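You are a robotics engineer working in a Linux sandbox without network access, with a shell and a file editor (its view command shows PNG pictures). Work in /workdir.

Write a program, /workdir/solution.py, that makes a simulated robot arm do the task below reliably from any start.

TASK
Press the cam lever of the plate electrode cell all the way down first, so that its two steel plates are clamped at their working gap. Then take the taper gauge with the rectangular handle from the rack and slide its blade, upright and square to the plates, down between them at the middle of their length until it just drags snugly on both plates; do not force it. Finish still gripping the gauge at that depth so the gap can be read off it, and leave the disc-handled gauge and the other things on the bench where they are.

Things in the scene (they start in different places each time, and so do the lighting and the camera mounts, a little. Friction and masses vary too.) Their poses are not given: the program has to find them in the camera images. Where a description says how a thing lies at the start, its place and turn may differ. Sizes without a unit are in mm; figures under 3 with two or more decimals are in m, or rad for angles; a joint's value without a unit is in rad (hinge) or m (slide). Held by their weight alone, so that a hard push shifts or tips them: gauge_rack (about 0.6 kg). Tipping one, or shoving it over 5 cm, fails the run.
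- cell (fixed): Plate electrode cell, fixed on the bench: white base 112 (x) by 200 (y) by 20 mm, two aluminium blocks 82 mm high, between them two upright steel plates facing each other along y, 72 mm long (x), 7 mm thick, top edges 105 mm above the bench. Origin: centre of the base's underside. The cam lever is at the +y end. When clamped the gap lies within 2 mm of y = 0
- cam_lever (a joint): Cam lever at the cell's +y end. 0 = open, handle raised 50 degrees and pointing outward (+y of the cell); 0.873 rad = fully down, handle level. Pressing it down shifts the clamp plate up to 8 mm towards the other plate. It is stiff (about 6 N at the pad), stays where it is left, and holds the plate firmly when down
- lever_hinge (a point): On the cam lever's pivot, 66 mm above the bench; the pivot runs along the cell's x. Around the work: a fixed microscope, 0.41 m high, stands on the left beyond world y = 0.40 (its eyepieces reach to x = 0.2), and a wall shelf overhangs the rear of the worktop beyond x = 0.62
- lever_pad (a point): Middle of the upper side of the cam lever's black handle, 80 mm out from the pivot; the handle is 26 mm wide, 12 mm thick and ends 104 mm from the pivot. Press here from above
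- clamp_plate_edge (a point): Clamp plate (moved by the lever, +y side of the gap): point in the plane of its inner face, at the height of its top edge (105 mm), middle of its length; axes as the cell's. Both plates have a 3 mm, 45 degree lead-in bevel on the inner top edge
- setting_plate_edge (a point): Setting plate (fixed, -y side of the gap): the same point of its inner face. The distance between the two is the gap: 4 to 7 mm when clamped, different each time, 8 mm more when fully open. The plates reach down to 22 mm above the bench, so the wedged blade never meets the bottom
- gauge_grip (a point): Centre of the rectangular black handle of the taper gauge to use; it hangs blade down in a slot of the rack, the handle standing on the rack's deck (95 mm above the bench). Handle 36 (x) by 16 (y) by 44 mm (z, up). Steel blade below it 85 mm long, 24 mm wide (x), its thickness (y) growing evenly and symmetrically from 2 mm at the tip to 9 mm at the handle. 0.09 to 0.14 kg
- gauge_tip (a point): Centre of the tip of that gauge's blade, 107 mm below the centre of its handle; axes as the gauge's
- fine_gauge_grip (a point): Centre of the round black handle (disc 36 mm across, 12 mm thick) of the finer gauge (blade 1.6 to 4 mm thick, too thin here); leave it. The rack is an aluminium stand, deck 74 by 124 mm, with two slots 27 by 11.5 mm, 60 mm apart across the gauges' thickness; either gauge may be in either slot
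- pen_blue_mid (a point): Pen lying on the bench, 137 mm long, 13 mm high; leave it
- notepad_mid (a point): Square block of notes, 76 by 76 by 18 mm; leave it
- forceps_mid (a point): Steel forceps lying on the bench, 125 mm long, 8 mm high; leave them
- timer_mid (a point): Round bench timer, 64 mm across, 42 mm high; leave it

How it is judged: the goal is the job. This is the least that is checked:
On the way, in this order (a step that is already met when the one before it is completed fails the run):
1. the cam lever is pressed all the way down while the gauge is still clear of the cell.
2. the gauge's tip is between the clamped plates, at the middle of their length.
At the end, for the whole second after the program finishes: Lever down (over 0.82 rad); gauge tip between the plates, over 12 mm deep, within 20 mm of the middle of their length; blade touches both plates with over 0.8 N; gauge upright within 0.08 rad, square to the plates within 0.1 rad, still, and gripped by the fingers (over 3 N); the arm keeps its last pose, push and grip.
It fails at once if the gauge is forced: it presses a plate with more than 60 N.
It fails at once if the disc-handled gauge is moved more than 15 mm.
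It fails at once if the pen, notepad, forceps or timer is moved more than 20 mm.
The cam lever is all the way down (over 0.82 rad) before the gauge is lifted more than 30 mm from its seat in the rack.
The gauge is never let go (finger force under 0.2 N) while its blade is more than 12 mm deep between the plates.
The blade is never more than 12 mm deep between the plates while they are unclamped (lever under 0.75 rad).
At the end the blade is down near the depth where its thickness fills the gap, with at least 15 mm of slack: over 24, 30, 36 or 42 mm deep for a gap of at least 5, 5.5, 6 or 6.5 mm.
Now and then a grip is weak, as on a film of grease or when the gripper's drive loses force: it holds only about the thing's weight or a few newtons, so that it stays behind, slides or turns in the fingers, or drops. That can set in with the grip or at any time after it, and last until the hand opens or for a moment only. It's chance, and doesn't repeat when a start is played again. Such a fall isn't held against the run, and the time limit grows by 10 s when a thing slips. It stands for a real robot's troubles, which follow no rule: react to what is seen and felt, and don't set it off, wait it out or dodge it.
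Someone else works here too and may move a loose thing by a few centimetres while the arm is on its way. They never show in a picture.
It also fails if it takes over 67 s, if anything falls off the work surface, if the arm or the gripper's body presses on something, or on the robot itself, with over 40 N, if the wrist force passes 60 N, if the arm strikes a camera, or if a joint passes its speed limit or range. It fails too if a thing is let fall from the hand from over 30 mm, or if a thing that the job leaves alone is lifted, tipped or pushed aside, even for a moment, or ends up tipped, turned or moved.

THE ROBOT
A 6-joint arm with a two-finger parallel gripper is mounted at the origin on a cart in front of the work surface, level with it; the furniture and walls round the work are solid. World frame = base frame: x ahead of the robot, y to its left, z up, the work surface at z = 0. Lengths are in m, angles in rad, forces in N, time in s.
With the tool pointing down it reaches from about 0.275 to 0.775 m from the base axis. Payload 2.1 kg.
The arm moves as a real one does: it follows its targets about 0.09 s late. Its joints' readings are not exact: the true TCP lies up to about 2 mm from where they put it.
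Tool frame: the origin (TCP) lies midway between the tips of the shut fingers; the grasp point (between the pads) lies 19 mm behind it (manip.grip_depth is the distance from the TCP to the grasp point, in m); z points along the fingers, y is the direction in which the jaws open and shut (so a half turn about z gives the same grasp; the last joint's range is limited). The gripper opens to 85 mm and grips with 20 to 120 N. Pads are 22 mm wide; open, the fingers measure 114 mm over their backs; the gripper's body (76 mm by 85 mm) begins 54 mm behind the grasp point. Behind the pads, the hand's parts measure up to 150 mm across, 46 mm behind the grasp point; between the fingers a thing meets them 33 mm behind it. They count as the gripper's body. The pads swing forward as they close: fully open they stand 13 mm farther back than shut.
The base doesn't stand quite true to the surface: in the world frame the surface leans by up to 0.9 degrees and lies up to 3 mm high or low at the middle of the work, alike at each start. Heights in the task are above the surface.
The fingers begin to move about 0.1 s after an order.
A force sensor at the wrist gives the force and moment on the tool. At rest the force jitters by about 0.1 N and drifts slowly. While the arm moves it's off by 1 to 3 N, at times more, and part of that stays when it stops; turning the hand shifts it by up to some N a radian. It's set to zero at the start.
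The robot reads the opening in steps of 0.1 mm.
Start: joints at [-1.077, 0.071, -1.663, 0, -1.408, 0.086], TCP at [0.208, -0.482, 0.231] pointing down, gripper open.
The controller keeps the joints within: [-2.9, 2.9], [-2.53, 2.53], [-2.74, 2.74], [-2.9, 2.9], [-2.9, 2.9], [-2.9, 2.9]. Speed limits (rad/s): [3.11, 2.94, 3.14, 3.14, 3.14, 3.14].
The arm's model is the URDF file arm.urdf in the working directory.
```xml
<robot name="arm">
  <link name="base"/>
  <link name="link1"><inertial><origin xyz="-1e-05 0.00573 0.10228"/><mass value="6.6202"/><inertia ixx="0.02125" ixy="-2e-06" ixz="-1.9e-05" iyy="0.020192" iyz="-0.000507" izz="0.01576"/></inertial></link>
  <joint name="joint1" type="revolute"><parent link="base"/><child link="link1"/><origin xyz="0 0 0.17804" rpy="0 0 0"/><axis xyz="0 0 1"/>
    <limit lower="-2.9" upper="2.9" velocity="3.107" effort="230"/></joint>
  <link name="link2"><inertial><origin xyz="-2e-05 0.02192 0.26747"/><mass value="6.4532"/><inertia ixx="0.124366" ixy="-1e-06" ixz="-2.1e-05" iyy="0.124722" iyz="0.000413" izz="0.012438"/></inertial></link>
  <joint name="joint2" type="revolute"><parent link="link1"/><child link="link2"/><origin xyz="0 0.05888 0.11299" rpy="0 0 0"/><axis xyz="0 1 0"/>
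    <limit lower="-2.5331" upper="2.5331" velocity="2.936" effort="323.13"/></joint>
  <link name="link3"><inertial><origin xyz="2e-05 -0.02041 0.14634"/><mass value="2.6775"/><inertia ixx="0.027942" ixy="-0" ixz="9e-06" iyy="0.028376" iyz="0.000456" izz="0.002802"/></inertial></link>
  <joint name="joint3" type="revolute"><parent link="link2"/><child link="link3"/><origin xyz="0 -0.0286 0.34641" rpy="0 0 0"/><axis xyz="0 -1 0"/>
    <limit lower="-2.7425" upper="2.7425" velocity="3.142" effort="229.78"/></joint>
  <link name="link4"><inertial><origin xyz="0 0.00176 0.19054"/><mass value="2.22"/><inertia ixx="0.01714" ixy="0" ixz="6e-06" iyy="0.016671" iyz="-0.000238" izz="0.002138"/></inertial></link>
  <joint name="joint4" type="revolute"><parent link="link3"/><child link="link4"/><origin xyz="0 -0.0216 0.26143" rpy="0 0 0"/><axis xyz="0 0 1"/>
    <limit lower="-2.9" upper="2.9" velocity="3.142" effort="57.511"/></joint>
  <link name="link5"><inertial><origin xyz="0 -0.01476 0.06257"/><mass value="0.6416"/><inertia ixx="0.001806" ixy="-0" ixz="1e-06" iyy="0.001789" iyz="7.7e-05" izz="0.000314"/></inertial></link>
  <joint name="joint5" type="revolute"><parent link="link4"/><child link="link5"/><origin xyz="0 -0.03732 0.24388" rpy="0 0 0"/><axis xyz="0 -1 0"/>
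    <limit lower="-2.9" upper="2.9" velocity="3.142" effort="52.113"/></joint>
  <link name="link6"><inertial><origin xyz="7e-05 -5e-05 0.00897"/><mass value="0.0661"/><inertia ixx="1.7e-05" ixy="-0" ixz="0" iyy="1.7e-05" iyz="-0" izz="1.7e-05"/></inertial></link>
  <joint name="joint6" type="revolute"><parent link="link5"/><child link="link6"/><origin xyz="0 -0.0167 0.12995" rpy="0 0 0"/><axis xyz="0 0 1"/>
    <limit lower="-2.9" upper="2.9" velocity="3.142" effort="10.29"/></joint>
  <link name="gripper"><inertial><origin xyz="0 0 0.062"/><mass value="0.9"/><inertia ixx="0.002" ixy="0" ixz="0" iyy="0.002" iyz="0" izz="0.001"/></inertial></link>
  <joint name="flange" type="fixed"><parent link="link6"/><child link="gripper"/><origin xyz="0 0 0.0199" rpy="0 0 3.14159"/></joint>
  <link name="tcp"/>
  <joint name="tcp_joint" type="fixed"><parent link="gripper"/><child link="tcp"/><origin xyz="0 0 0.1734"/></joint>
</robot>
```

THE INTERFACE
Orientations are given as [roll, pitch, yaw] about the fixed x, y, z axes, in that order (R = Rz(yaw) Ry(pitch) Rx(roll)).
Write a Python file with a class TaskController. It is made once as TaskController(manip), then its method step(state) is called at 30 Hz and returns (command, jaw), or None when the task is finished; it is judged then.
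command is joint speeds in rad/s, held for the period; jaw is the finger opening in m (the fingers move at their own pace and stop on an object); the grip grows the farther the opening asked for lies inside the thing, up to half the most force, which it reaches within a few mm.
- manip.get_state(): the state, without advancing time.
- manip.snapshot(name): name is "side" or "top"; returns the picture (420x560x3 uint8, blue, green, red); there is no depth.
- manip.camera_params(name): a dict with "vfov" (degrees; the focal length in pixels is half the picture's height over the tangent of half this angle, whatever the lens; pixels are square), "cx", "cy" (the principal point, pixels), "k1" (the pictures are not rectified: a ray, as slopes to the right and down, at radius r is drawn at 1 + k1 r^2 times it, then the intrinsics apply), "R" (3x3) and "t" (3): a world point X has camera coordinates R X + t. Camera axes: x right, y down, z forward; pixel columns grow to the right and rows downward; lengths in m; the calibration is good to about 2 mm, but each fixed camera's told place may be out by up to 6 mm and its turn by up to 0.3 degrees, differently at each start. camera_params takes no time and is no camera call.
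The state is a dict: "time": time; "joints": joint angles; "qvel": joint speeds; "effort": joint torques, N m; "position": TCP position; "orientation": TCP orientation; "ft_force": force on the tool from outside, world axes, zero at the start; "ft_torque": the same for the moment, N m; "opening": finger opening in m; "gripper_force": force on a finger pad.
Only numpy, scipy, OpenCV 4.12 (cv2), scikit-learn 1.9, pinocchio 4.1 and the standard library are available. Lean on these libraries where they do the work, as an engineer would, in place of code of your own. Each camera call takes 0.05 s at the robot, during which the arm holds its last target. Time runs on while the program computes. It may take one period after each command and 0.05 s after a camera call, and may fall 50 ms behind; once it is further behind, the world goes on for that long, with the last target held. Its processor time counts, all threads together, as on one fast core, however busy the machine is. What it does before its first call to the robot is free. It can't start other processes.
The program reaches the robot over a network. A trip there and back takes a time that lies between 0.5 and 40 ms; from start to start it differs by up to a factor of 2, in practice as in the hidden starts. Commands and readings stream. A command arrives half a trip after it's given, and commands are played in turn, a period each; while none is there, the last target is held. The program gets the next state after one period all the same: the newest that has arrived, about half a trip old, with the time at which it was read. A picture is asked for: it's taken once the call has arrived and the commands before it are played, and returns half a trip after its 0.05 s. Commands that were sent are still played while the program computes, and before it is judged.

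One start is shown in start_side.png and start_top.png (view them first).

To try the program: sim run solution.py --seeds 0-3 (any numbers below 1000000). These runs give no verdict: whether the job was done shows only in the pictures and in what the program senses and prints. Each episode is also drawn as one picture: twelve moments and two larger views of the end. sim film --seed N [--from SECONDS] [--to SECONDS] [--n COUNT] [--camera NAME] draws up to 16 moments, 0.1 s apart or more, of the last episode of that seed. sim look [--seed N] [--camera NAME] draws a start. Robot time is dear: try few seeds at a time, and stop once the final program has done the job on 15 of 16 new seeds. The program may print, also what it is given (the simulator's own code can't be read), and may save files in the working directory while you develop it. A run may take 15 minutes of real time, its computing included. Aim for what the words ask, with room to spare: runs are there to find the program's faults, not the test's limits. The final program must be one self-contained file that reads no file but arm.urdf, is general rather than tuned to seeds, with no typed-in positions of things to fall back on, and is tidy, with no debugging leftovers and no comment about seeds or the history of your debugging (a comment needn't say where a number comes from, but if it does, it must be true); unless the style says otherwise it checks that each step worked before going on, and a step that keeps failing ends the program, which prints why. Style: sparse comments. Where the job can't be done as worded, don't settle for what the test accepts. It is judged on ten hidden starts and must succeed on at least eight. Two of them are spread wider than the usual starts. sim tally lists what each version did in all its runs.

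```bash
cd /workdir; ls -la; sim --help; cat arm.urdf | head -5; nproc
```

View /workdir/start_side.png

View /workdir/start_top.png

```text
total 740
drwxr-xr-x  3 agent agent   4096 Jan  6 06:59 .
drwxr-xr-x 23 root  root    4096 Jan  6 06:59 ..
-rw-r--r--  1 agent agent   3038 Jan  1  1970 arm.urdf
drwxr-xr-x  2 agent agent   4096 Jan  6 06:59 pics
-rw-r--r--  1 agent agent 366563 Jan  1  1970 start_side.png
-rw-r--r--  1 agent agent 372630 Jan  1  1970 start_top.png
usage: sim [-h] {run,look,film,tally} ...

positional arguments:
  {run,look,film,tally}

options:
  -h, --help            show this help message and exit
<robot name="arm">
  <link name="base"/>
  <link name="link1"><inertial><origin xyz="-1e-05 0.00573 0.10228"/><mass value="6.6202"/><inertia ixx="0.02125" ixy="-2e-06" ixz="-1.9e-05" iyy="0.020192" iyz="-0.000507" izz="0.01576"/></inertial></link>
  <joint name="joint1" type="revolute"><parent link="base"/><child link="link1"/><origin xyz="0 0 0.17804" rpy="0 0 0"/><axis xyz="0 0 1"/>
    <limit lower="-2.9" upper="2.9" velocity="3.107" effort="230"/></joint>
4
```

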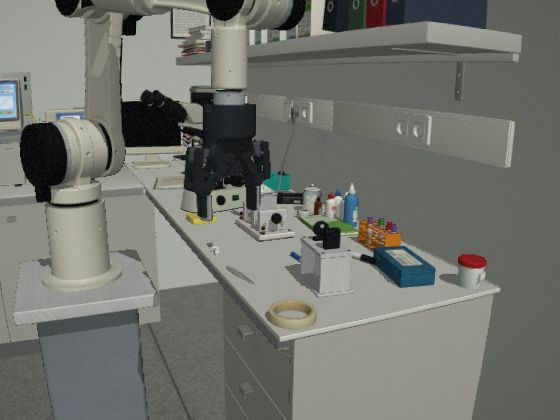

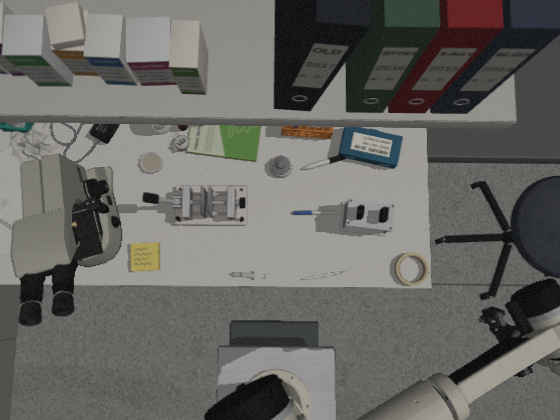

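```bash
cd /workdir; sim run --help; sim look --help; sim film --help; ls pics; sim look --seed 1; sim look --seed 2 --camera top; ls pics
```

```bash
cd /workdir; mkdir -p dev; python3 -c "
import cv2
a=cv2.imread('start_top.png');b=cv2.imread('start_side.png')
cv2.imwrite('dev/a.png',cv2.resize(a[160:260,120:420],None,fx=5,fy=5,interpolation=cv2.INTER_CUBIC))
cv2.imwrite('dev/b.png',cv2.resize(b[170:310,200:400],None,fx=6,fy=6,interpolation=cv2.INTER_CUBIC))
"
```

View /workdir/dev/a.png

View /workdir/dev/b.png

```text
usage: sim run [-h] [--seeds SEEDS] [--film] program

positional arguments:
  program

options:
  -h, --help     show this help message and exit
  --seeds SEEDS
  --film
usage: sim look [-h] [--seed SEED] [--camera CAMERA]

options:
  -h, --help       show this help message and exit
  --seed SEED
  --camera CAMERA
usage: sim film [-h] [--seed SEED] [--from START] [--to STOP] [--n N]
                [--camera CAMERA]

options:
  -h, --help       show this help message and exit
  --seed SEED
  --from START
  --to STOP
  --n N
  --camera CAMERA
picture: /workdir/pics/look_1.png
picture: /workdir/pics/look_2.png
look_1.png
look_2.png
```

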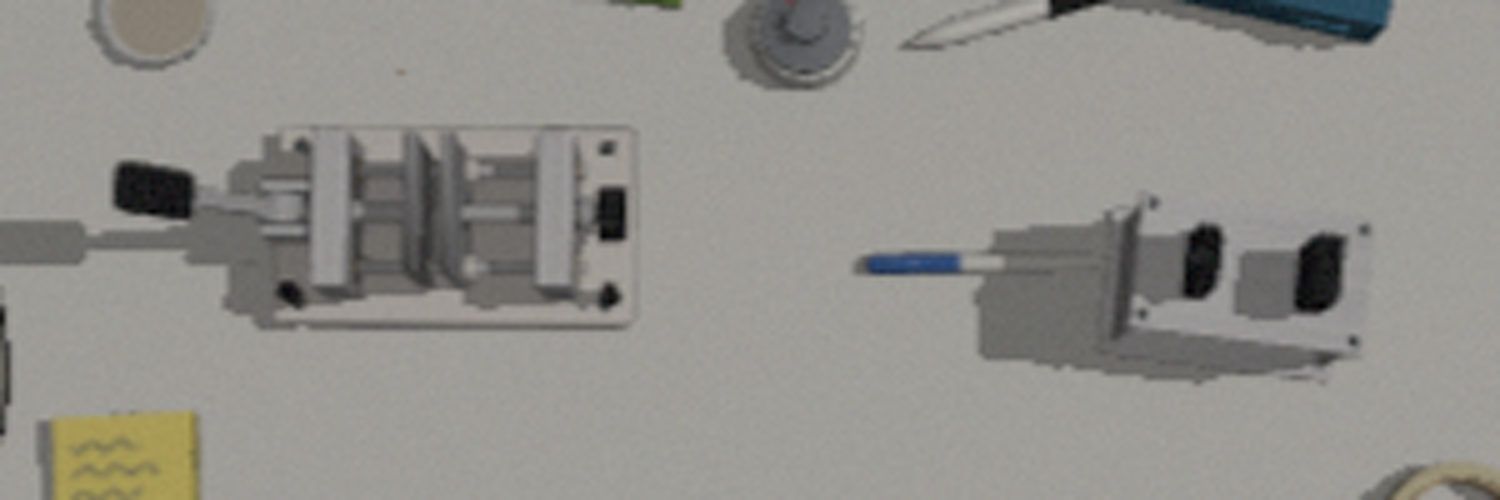

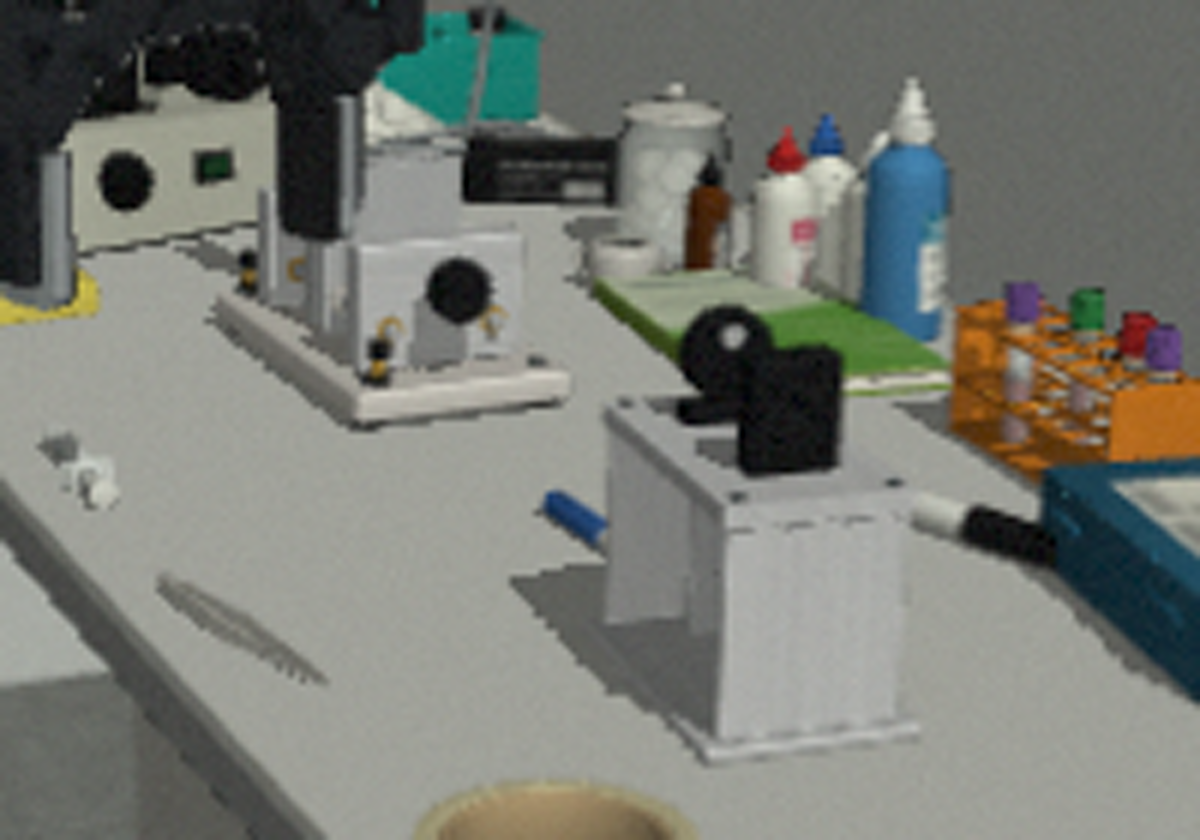

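```bash
cd /workdir; cat > dev/cap.py <<'E'
import numpy as np, pickle, time, os
class TaskController:
    def __init__(s,m): s.m=m; s.n=0
    def step(s,st):
        d={'st':st}
        for c in('top','side'):
            d[c]=[s.m.snapshot(c) for _ in range(2)]; d[c+'_p']=s.m.camera_params(c)
        n=len([f for f in os.listdir('dev') if f.startswith('cap_')])
        pickle.dump(d,open('dev/cap_%02d.pkl'%n,'wb'))
        if n<2: print(st,d['top_p'],d['side_p'],s.m.grip_depth, [a for a in dir(s.m)])
        return None
E
time sim run dev/cap.py --seeds 0-11; ls dev pics
```

View /workdir/pics/look_1.png

```text
seed 0: ran (1.66 s)
  peaks (forces smoothed over 0.04 s; joint_speed as a share of its limit): {'wrist_N': 0.03, 'joint_speed': 0.0}
seed 1: ran (1.66 s)
  peaks (forces smoothed over 0.04 s; joint_speed as a share of its limit): {'wrist_N': 0.03, 'joint_speed': 0.0}
  printed:
    {'time': 0.0, 'joints': array([-1.07749426e+00,  7.06410226e-02, -1.66332934e+00,  5.37720479e-05,
           -1.40770381e+00,  8.65124392e-02]), 'qvel': array([-4.85018416e-04,  1.37057489e-04, -1.89562948e-03, -7.77450657e-06,
            2.63737758e-03,  1.47910627e-03]), 'effort': array([-7.36658221e-02, -2.77055032e+01,  2.40176472e+01, -7.96385846e-01,
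            2.08631382e-02,  4.26001583e-03]), 'position': array([ 0.2077507 , -0.48212567,  0.23123511]), 'orientation': array([-3.14154684e+00,  8.58006854e-05, -1.16401543e+00]), 'ft_force': array([0., 0., 0.]), 'ft_torque': array([0.00568079, 0.00378697, 0.00214058]), 'gripper_force': 0.0, 'opening': 0.085432} {'vfov': 45.1817040309443, 'cx': 276.0460007790172, 'cy': 212.67534475977482, 'k1': 0.015907436671338482, 'R': array([[-0.01921613, -0.99981085, -0.00300211],
           [-0.99460949,  0.01942201, -0.10185652],
           [ 0.10189556,  0.00102864, -0.99479457]]), 't': array([0.01059912, 0.49647636, 1.35813569])} {'vfov': 44.820389405825075, 'cx': 284.2944126376384, 'cy': 216.5827790715057, 'k1': -0.16997053849690974, 'R': array([[ 0.90122633, -0.43306746, -0.01561005],
           [-0.13691592, -0.25037967, -0.95841747],
           [ 0.41115099,  0.86588833, -0.28494258]]), 't': array([-0.46226281,  0.14769323,  1.13584662])} 0.0187 ['Unreachable', '__class__', '__delattr__', '__dict__', '__dir__', '__doc__', '__eq__', '__format__', '__ge__', '__getattribute__', '__getstate__', '__gt__', '__hash__', '__init__', '__init_subclass__', '__le__', '__lt__', '__module__', '__ne__', '__new__', '__reduce__', '__reduce_ex__', '__repr__', '__setattr__', '__sizeof__', '__str__', '__subclasshook__', '__weakref__', 'camera_params', 'get_state', 'grip_depth', 'snapshot']
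seed 2: ran (1.59 s)
  peaks (forces smoothed over 0.04 s; joint_speed as a share of its limit): {'wrist_N': 0.03, 'joint_speed': 0.0}
  printed:
    {'time': 0.0, 'joints': array([-1.07746104e+00,  7.06418674e-02, -1.66331347e+00,  7.60381026e-05,
           -1.40773066e+00,  8.65322403e-02]), 'qvel': array([-0.00077002, -0.00128985,  0.00150933,  0.00091193,  0.00152998,
           -0.00219553]), 'effort': array([-7.46483974e-02, -2.77095645e+01,  2.40151868e+01, -7.97161926e-01,
            1.61898767e-02, -3.34937777e-03]), 'position': array([ 0.20777179, -0.48211321,  0.2312414 ]), 'orientation': array([-3.14152597e+00,  9.94798684e-05, -1.16400562e+00]), 'ft_force': array([0., 0., 0.]), 'ft_torque': array([-8.72065146e-05,  8.25294135e-04,  6.22348903e-04]), 'gripper_force': 0.0, 'opening': 0.085432} {'vfov': 45.1817040309443, 'cx': 276.0460007790172, 'cy': 212.67534475977482, 'k1': 0.015907436671338482, 'R': array([[-0.02927112, -0.99947212, -0.01409581],
           [-0.99201265,  0.03077785, -0.12232591],
           [ 0.12269517,  0.01040261, -0.99238988]]), 't': array([0.02199003, 0.51446426, 1.37775232])} {'vfov': 44.820389405825075, 'cx': 284.2944126376384, 'cy': 216.5827790715057, 'k1': -0.16997053849690974, 'R': array([[ 0.90309446, -0.42880044, -0.02346454],
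           [-0.12802887, -0.21668102, -0.9678109 ],
           [ 0.40991342,  0.8770288 , -0.25058226]]), 't': array([-0.46055934,  0.1856653 ,  1.13392501])} 0.0187 ['Unreachable', '__class__', '__delattr__', '__dict__', '__dir__', '__doc__', '__eq__', '__format__', '__ge__', '__getattribute__', '__getstate__', '__gt__', '__hash__', '__init__', '__init_subclass__', '__le__', '__lt__', '__module__', '__ne__', '__new__', '__reduce__', '__reduce_ex__', '__repr__', '__setattr__', '__sizeof__', '__str__', '__subclasshook__', '__weakref__', 'camera_params', 'get_state', 'grip_depth', 'snapshot']
seed 3: ran (1.62 s)
  peaks (forces smoothed over 0.04 s; joint_speed as a share of its limit): {'wrist_N': 0.03, 'joint_speed': 0.0}
seed 4: ran (1.62 s)
  peaks (forces smoothed over 0.04 s; joint_speed as a share of its limit): {'wrist_N': 0.03, 'joint_speed': 0.0}
seed 5: ran (1.59 s)
  peaks (forces smoothed over 0.04 s; joint_speed as a share of its limit): {'wrist_N': 0.03, 'joint_speed': 0.0}
seed 6: ran (1.62 s)
  peaks (forces smoothed over 0.04 s; joint_speed as a share of its limit): {'wrist_N': 0.03, 'joint_speed': 0.0}
seed 7: ran (1.64 s)
  peaks (forces smoothed over 0.04 s; joint_speed as a share of its limit): {'wrist_N': 0.03, 'joint_speed': 0.0}
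seed 8: ran (1.66 s)
  peaks (forces smoothed over 0.04 s; joint_speed as a share of its limit): {'wrist_N': 0.03, 'joint_speed': 0.0}
seed 9: ran (1.66 s)
  peaks (forces smoothed over 0.04 s; joint_speed as a share of its limit): {'wrist_N': 0.03, 'joint_speed': 0.0}
seed 10: ran (1.62 s)
  peaks (forces smoothed over 0.04 s; joint_speed as a share of its limit): {'wrist_N': 0.03, 'joint_speed': 0.0}
seed 11: ran (1.64 s)
  peaks (forces smoothed over 0.04 s; joint_speed as a share of its limit): {'wrist_N': 0.03, 'joint_speed': 0.0}
12 run
dev:
a.png
b.png
cap.py
cap_00.pkl
cap_01.pkl
cap_02.pkl
cap_03.pkl
cap_04.pkl
cap_05.pkl
cap_06.pkl
cap_07.pkl
cap_08.pkl
cap_09.pkl
cap_10.pkl
cap_11.pkl

pics:
look_1.png
look_2.png

real	0m17.191s
user	0m0.020s
sys	0m0.008s
```

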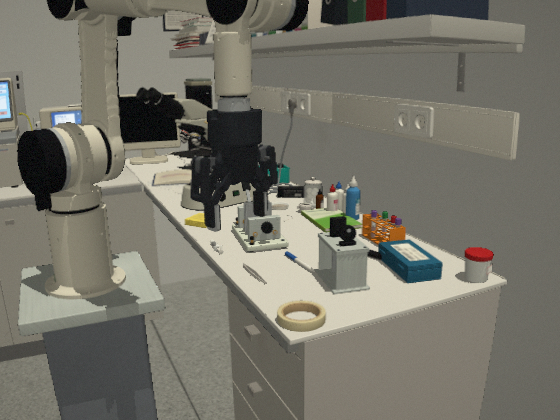

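```bash
cd /workdir; cat > dev/tile.py <<'E'
import pickle,cv2,numpy as np,glob
D=[pickle.load(open(f,'rb')) for f in sorted(glob.glob('dev/cap_*.pkl'))]
T=[cv2.resize(d['top'][0][120:300,90:450],None,fx=1.8,fy=1.8,interpolation=cv2.INTER_CUBIC) for d in D]
cv2.imwrite('dev/a.png',np.vstack([np.hstack(T[i:i+3]) for i in range(0,12,3)]))
T=[cv2.resize(d['side'][0][170:320,190:410],None,fx=2.4,fy=2.4,interpolation=cv2.INTER_CUBIC) for d in D]
cv2.imwrite('dev/b.png',np.vstack([np.hstack(T[i:i+4]) for i in range(0,12,4)]))
for d in D:
    print([np.round(-d[c]['R'].T@d[c]['t'],3) for c in('top_p','side_p')], (d['top'][0].astype(float)-d['top'][1]).std(), d['st']['time'])
E
python3 dev/tile.py
```

View /workdir/dev/a.png

View /workdir/dev/b.png

```text
[array([ 0.356, -0.   ,  1.402]), array([-0.03 , -1.147,  0.458])] 3.033806258230813 0.0
[array([ 0.342, -0.008,  1.431]), array([-0.025, -1.152,  0.453])] 2.954844905375621 0.0
[array([0.356, 0.01 , 1.406]), array([-0.048, -1.152,  0.435])] 2.8798233445079147 0.0
[array([ 0.357, -0.009,  1.425]), array([-0.048, -1.154,  0.45 ])] 2.953360046169568 0.0
[array([ 0.358, -0.002,  1.398]), array([-0.041, -1.145,  0.459])] 2.99841129997239 0.0
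[array([ 0.332, -0.002,  1.428]), array([-0.019, -1.157,  0.444])] 3.034457005877602 0.0
[array([ 0.34 , -0.021,  1.429]), array([-0.045, -1.157,  0.459])] 2.9745806525180565 0.0
[array([0.357, 0.009, 1.398]), array([-0.046, -1.171,  0.429])] 3.200728904958669 0.0
[array([ 0.33 , -0.007,  1.426]), array([-0.029, -1.171,  0.442])] 3.0295743801015584 0.0
[array([0.331, 0.004, 1.42 ]), array([-0.019, -1.144,  0.452])] 2.995793314523218 0.0
[array([ 0.345, -0.006,  1.432]), array([-0.033, -1.131,  0.435])] 2.785995691565613 0.0
[array([ 0.333, -0.004,  1.4  ]), array([-0.043, -1.154,  0.44 ])] 2.970860489123394 0.0
```

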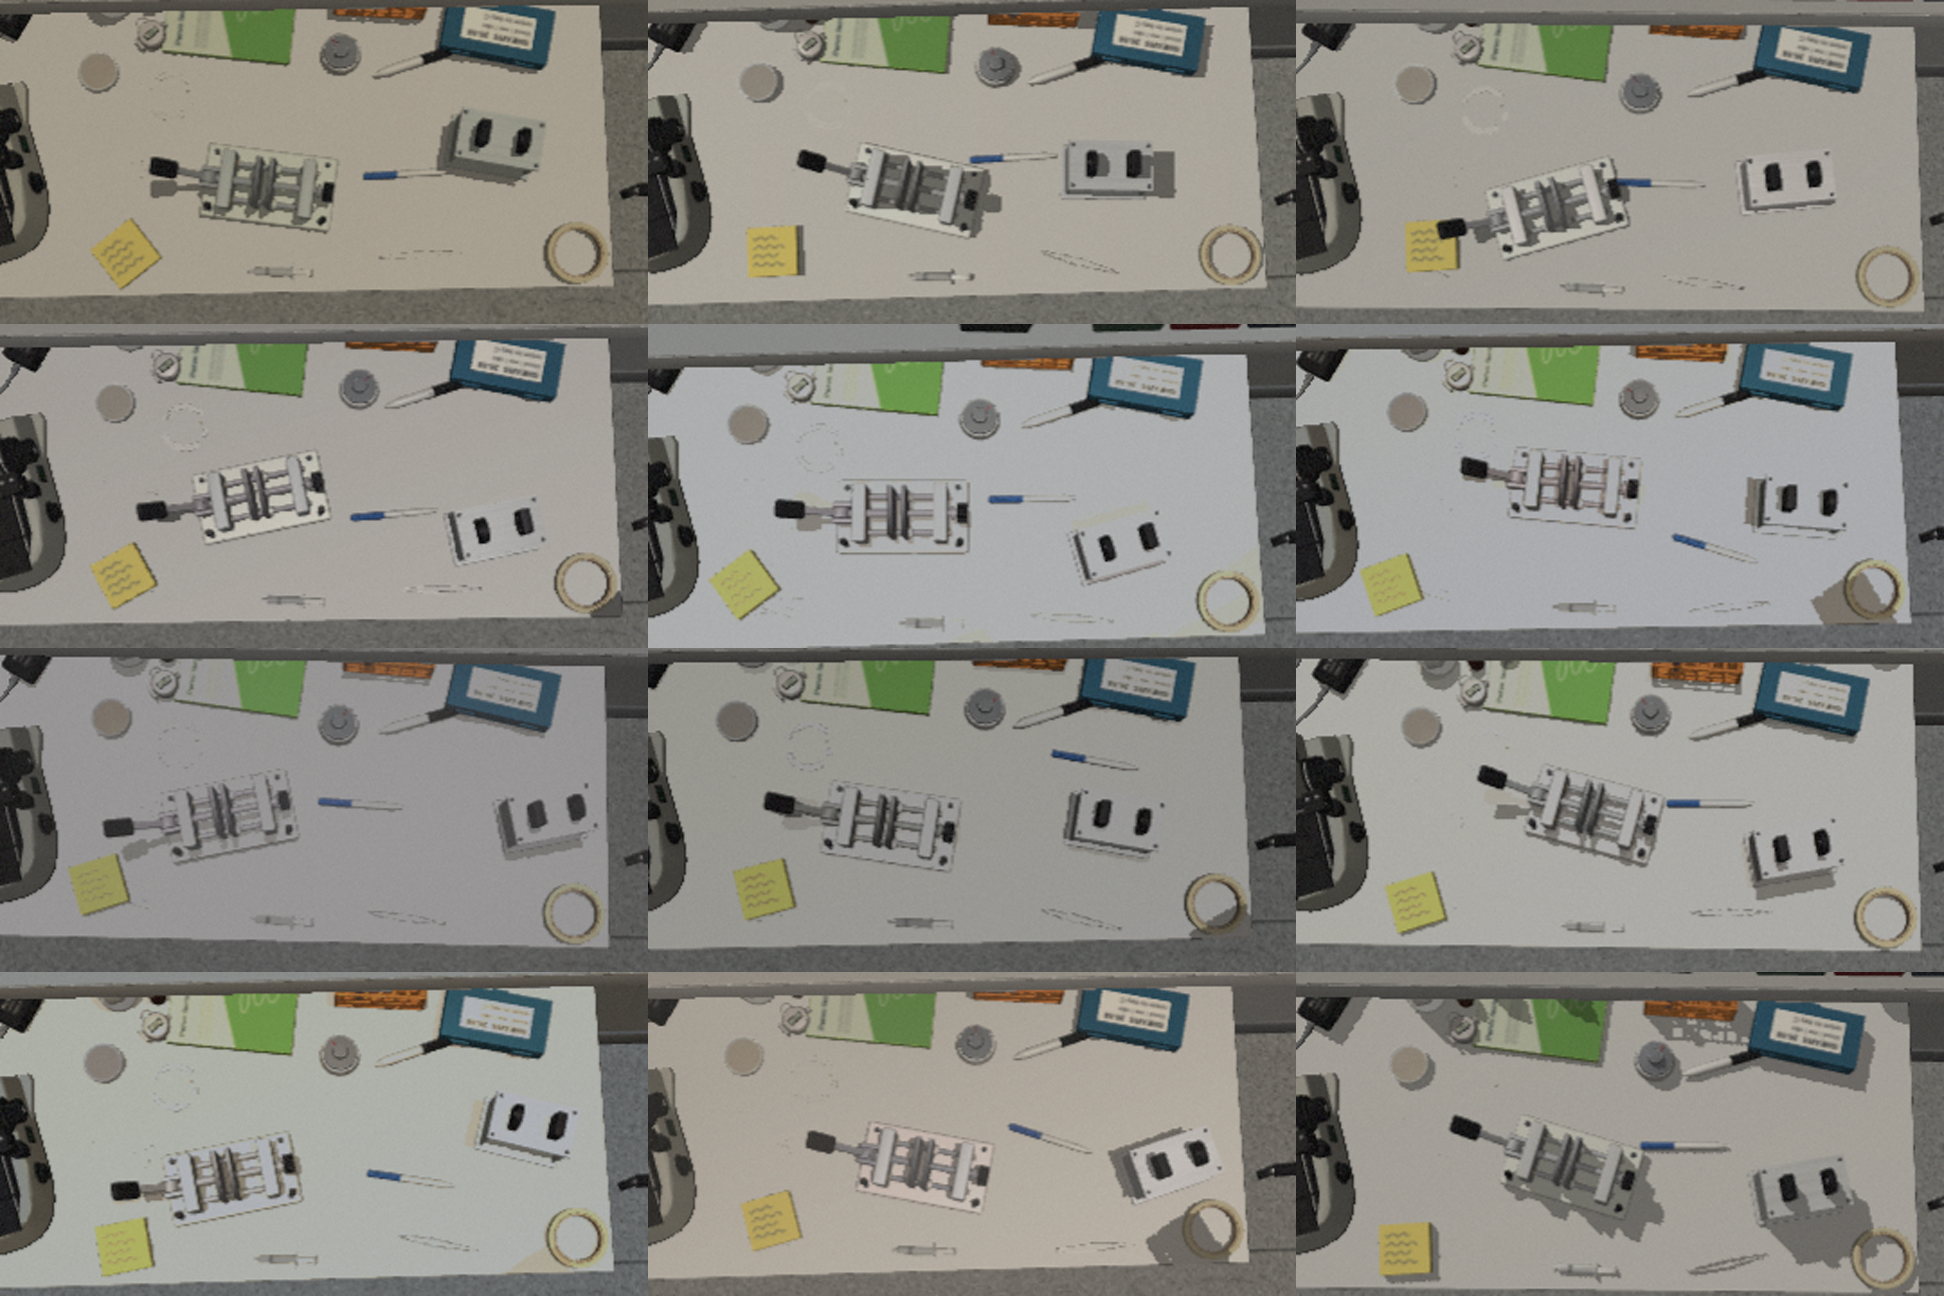

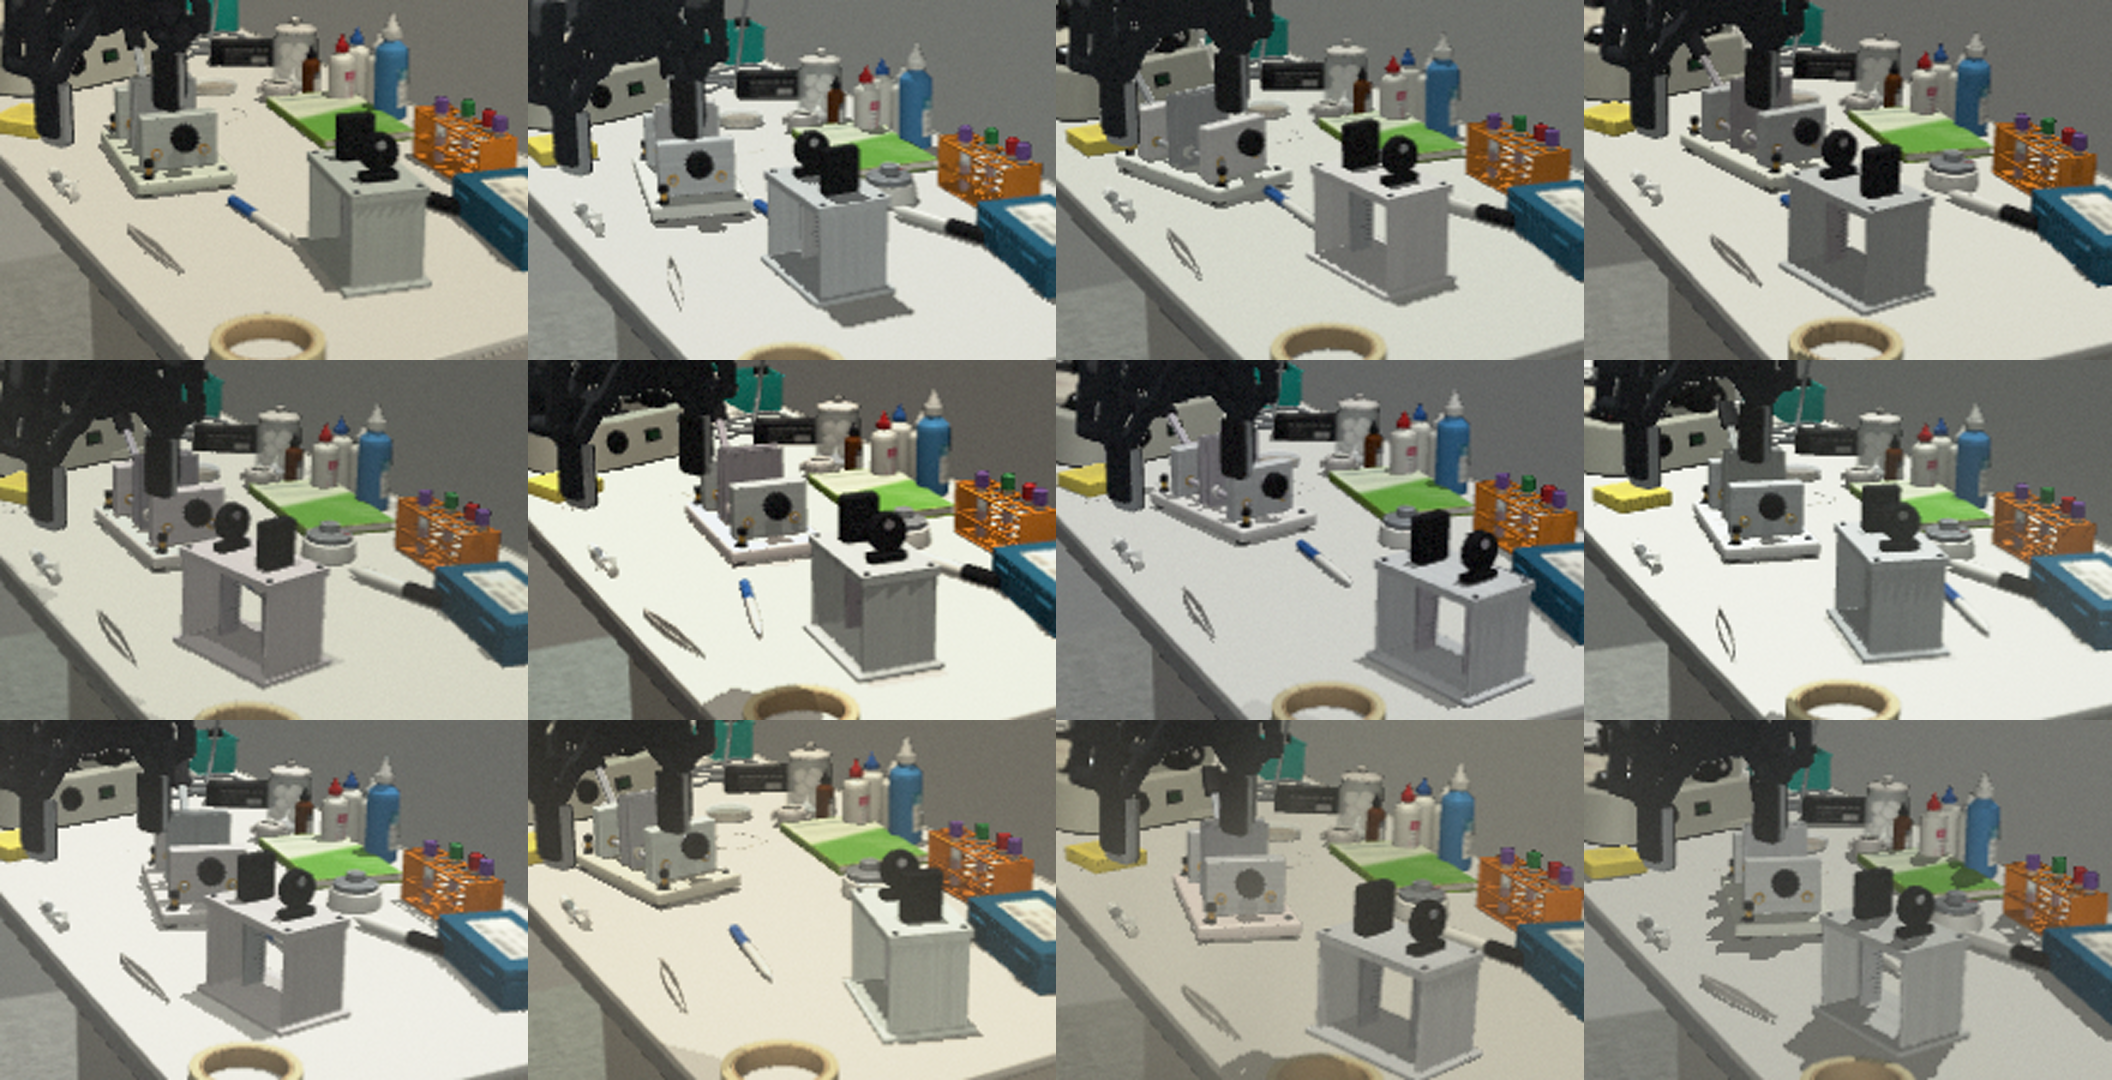

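```bash
cd /workdir; sim look --seed 1 --camera foo; cat > dev/common.py <<'E'
import pickle,cv2,numpy as np,glob
D=[pickle.load(open(f,'rb')) for f in sorted(glob.glob('dev/cap_*.pkl'))]
def proj(p,X):
    c=X@p['R'].T+p['t']; u=c[...,:2]/c[...,2:]; f=210/np.tan(np.radians(p['vfov'])/2)
    return u*(1+p['k1']*(u**2).sum(-1,keepdims=True))*f+[p['cx'],p['cy']]
def back(p,px,z):
    f=210/np.tan(np.radians(p['vfov'])/2); d=(np.array(px)-[p['cx'],p['cy']])/f;u=d
    for _ in range(6):u=d/(1+p['k1']*(u@u))
    r=p['R'].T@np.r_[u,1];C=-p['R'].T@p['t'];return C+r*(z-C[2])/r[2]
def rect(d,o,yaw,z,xs,ys):
    Y,X=np.meshgrid(ys,xs);c,s=np.cos(yaw),np.sin(yaw)
    P=np.dstack([o[0]+c*X-s*Y,o[1]+s*X+c*Y,X*0+z]);m=proj(d['top_p'],P).astype('f4')
    return cv2.remap(np.mean(d['top'],0).astype('f4'),m[...,0],m[...,1],cv2.INTER_CUBIC)
E
cat > dev/m.py <<'E'
from common import *
out=[];Z=[0.02,0.055,0.082,0.105,0.13];acc={z:[] for z in Z}
for d in D:
    g=np.mean(d['top'],0).max(2);roi=g[160:280,120:420];lo=np.percentile(roi,.5);hi=np.median(roi)
    m=(g<lo+.25*(hi-lo)).astype('u1');n,l,s,c=cv2.connectedComponentsWithStats(m)
    B=[(back(d['top_p'],c[i],.13),back(d['top_p'],c[i],.055),s[i,4]) for i in range(1,n) if 25<s[i,4]<300]
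    B=[b for b in B if .3<b[0][0]<.56 and -.02<b[0][1]<.39]
    pad=max(B,key=lambda b:b[0][1]);kn=min(B,key=lambda b:b[0][1])
    v=(pad[0]-kn[1])[:2];yaw=np.arctan2(-v[0],v[1]);print(round(lo),round(hi),pad[0].round(3),pad[2],kn[1].round(3),kn[2],np.linalg.norm(v).round(4),yaw.round(3),len(B))
    o=pad[0][:2]-v/np.linalg.norm(v)*.145
    for z in Z: acc[z].append((rect(d,o,yaw,z,np.arange(.07,-.07,-.00025),np.arange(.19,-.12,-.00025))-lo)/(hi-lo)*170+20)
ims=[]
for z in [0.02,0.055,0.105]:
    a=np.clip(np.mean(acc[z],0),0,255).astype('u1')
    for k in range(-12,20):cv2.line(a,(760-40*k,0),(760-40*k,20 if k%5 else 40),(0,0,255))
    for k in range(-7,8):cv2.line(a,(0,280-40*k),(20 if k%5 else 40,280-40*k),(0,0,255))
    ims.append(a)
cv2.imwrite('dev/a.png',np.vstack(ims))
E
PYTHONPATH=dev python3 dev/m.py
```

View /workdir/dev/a.png

```text
refused: cameras: side, top
Traceback (most recent call last):
  File "/workdir/dev/m.py", line 1, in <module>
    from common import *
  File "/workdir/dev/common.py", line 1, in <module>
    import pickle,cv2,numpy as np,glob
ModuleNotFoundError: No module named 'cv2'
```

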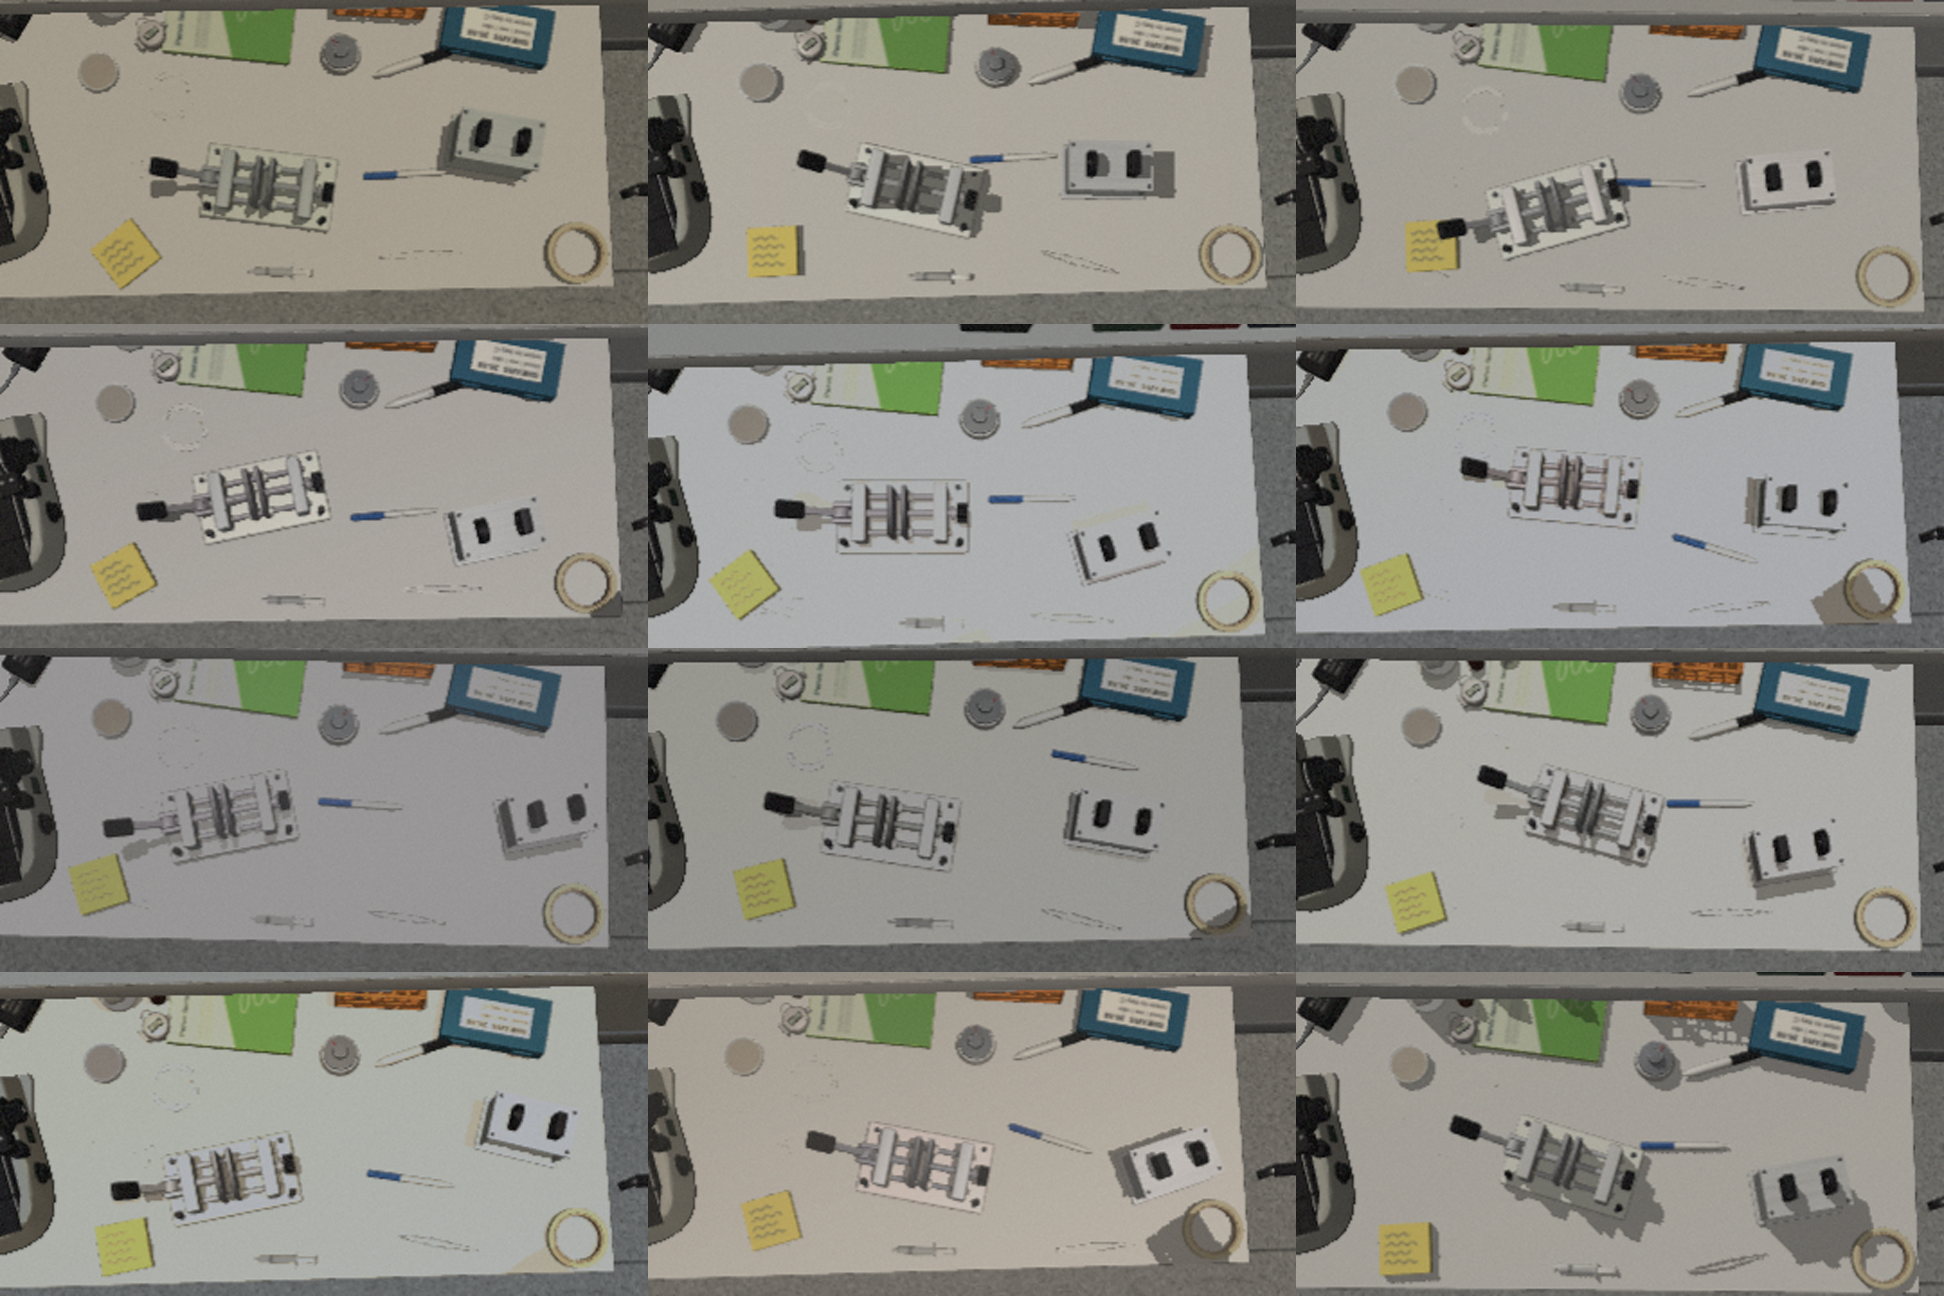

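```bash
cd /workdir; python3 dev/m.py
```

View /workdir/dev/a.png

```text
24 165 [0.49  0.243 0.13 ] 136 [0.457 0.014 0.055] 54 0.2311 -0.144 2
27 172 [0.519 0.253 0.13 ] 133 [0.463 0.027 0.055] 65 0.233 -0.242 4
26 164 [0.431 0.27  0.13 ] 136 [0.496 0.044 0.055] 58 0.2353 0.278 2
28 166 [0.475 0.268 0.13 ] 143 [0.523 0.033 0.055] 54 0.2397 0.202 3
28 175 [0.505 0.269 0.13 ] 144 [0.501 0.029 0.055] 50 0.2397 -0.019 4
27 174 [0.546 0.23  0.13 ] 126 [0.521 0.001 0.055] 49 0.2297 -0.11 3
50 151 [0.472 0.307 0.13 ] 145 [0.526 0.076 0.055] 50 0.2379 0.232 4
24 152 [0.517 0.269 0.13 ] 153 [0.479 0.035 0.055] 55 0.2371 -0.157 4
24 172 [0.513 0.089 0.13 ] 60 [ 0.505 -0.005  0.055] 51 0.0942 -0.088 3
28 176 [0.445 0.295 0.13 ] 134 [0.486 0.066 0.055] 54 0.2327 0.175 3
52 176 [0.504 0.22  0.13 ] 142 [ 0.455 -0.012  0.055] 50 0.2371 -0.208 2
24 162 [0.532 0.243 0.13 ] 141 [0.467 0.013 0.055] 56 0.2388 -0.275 3
```

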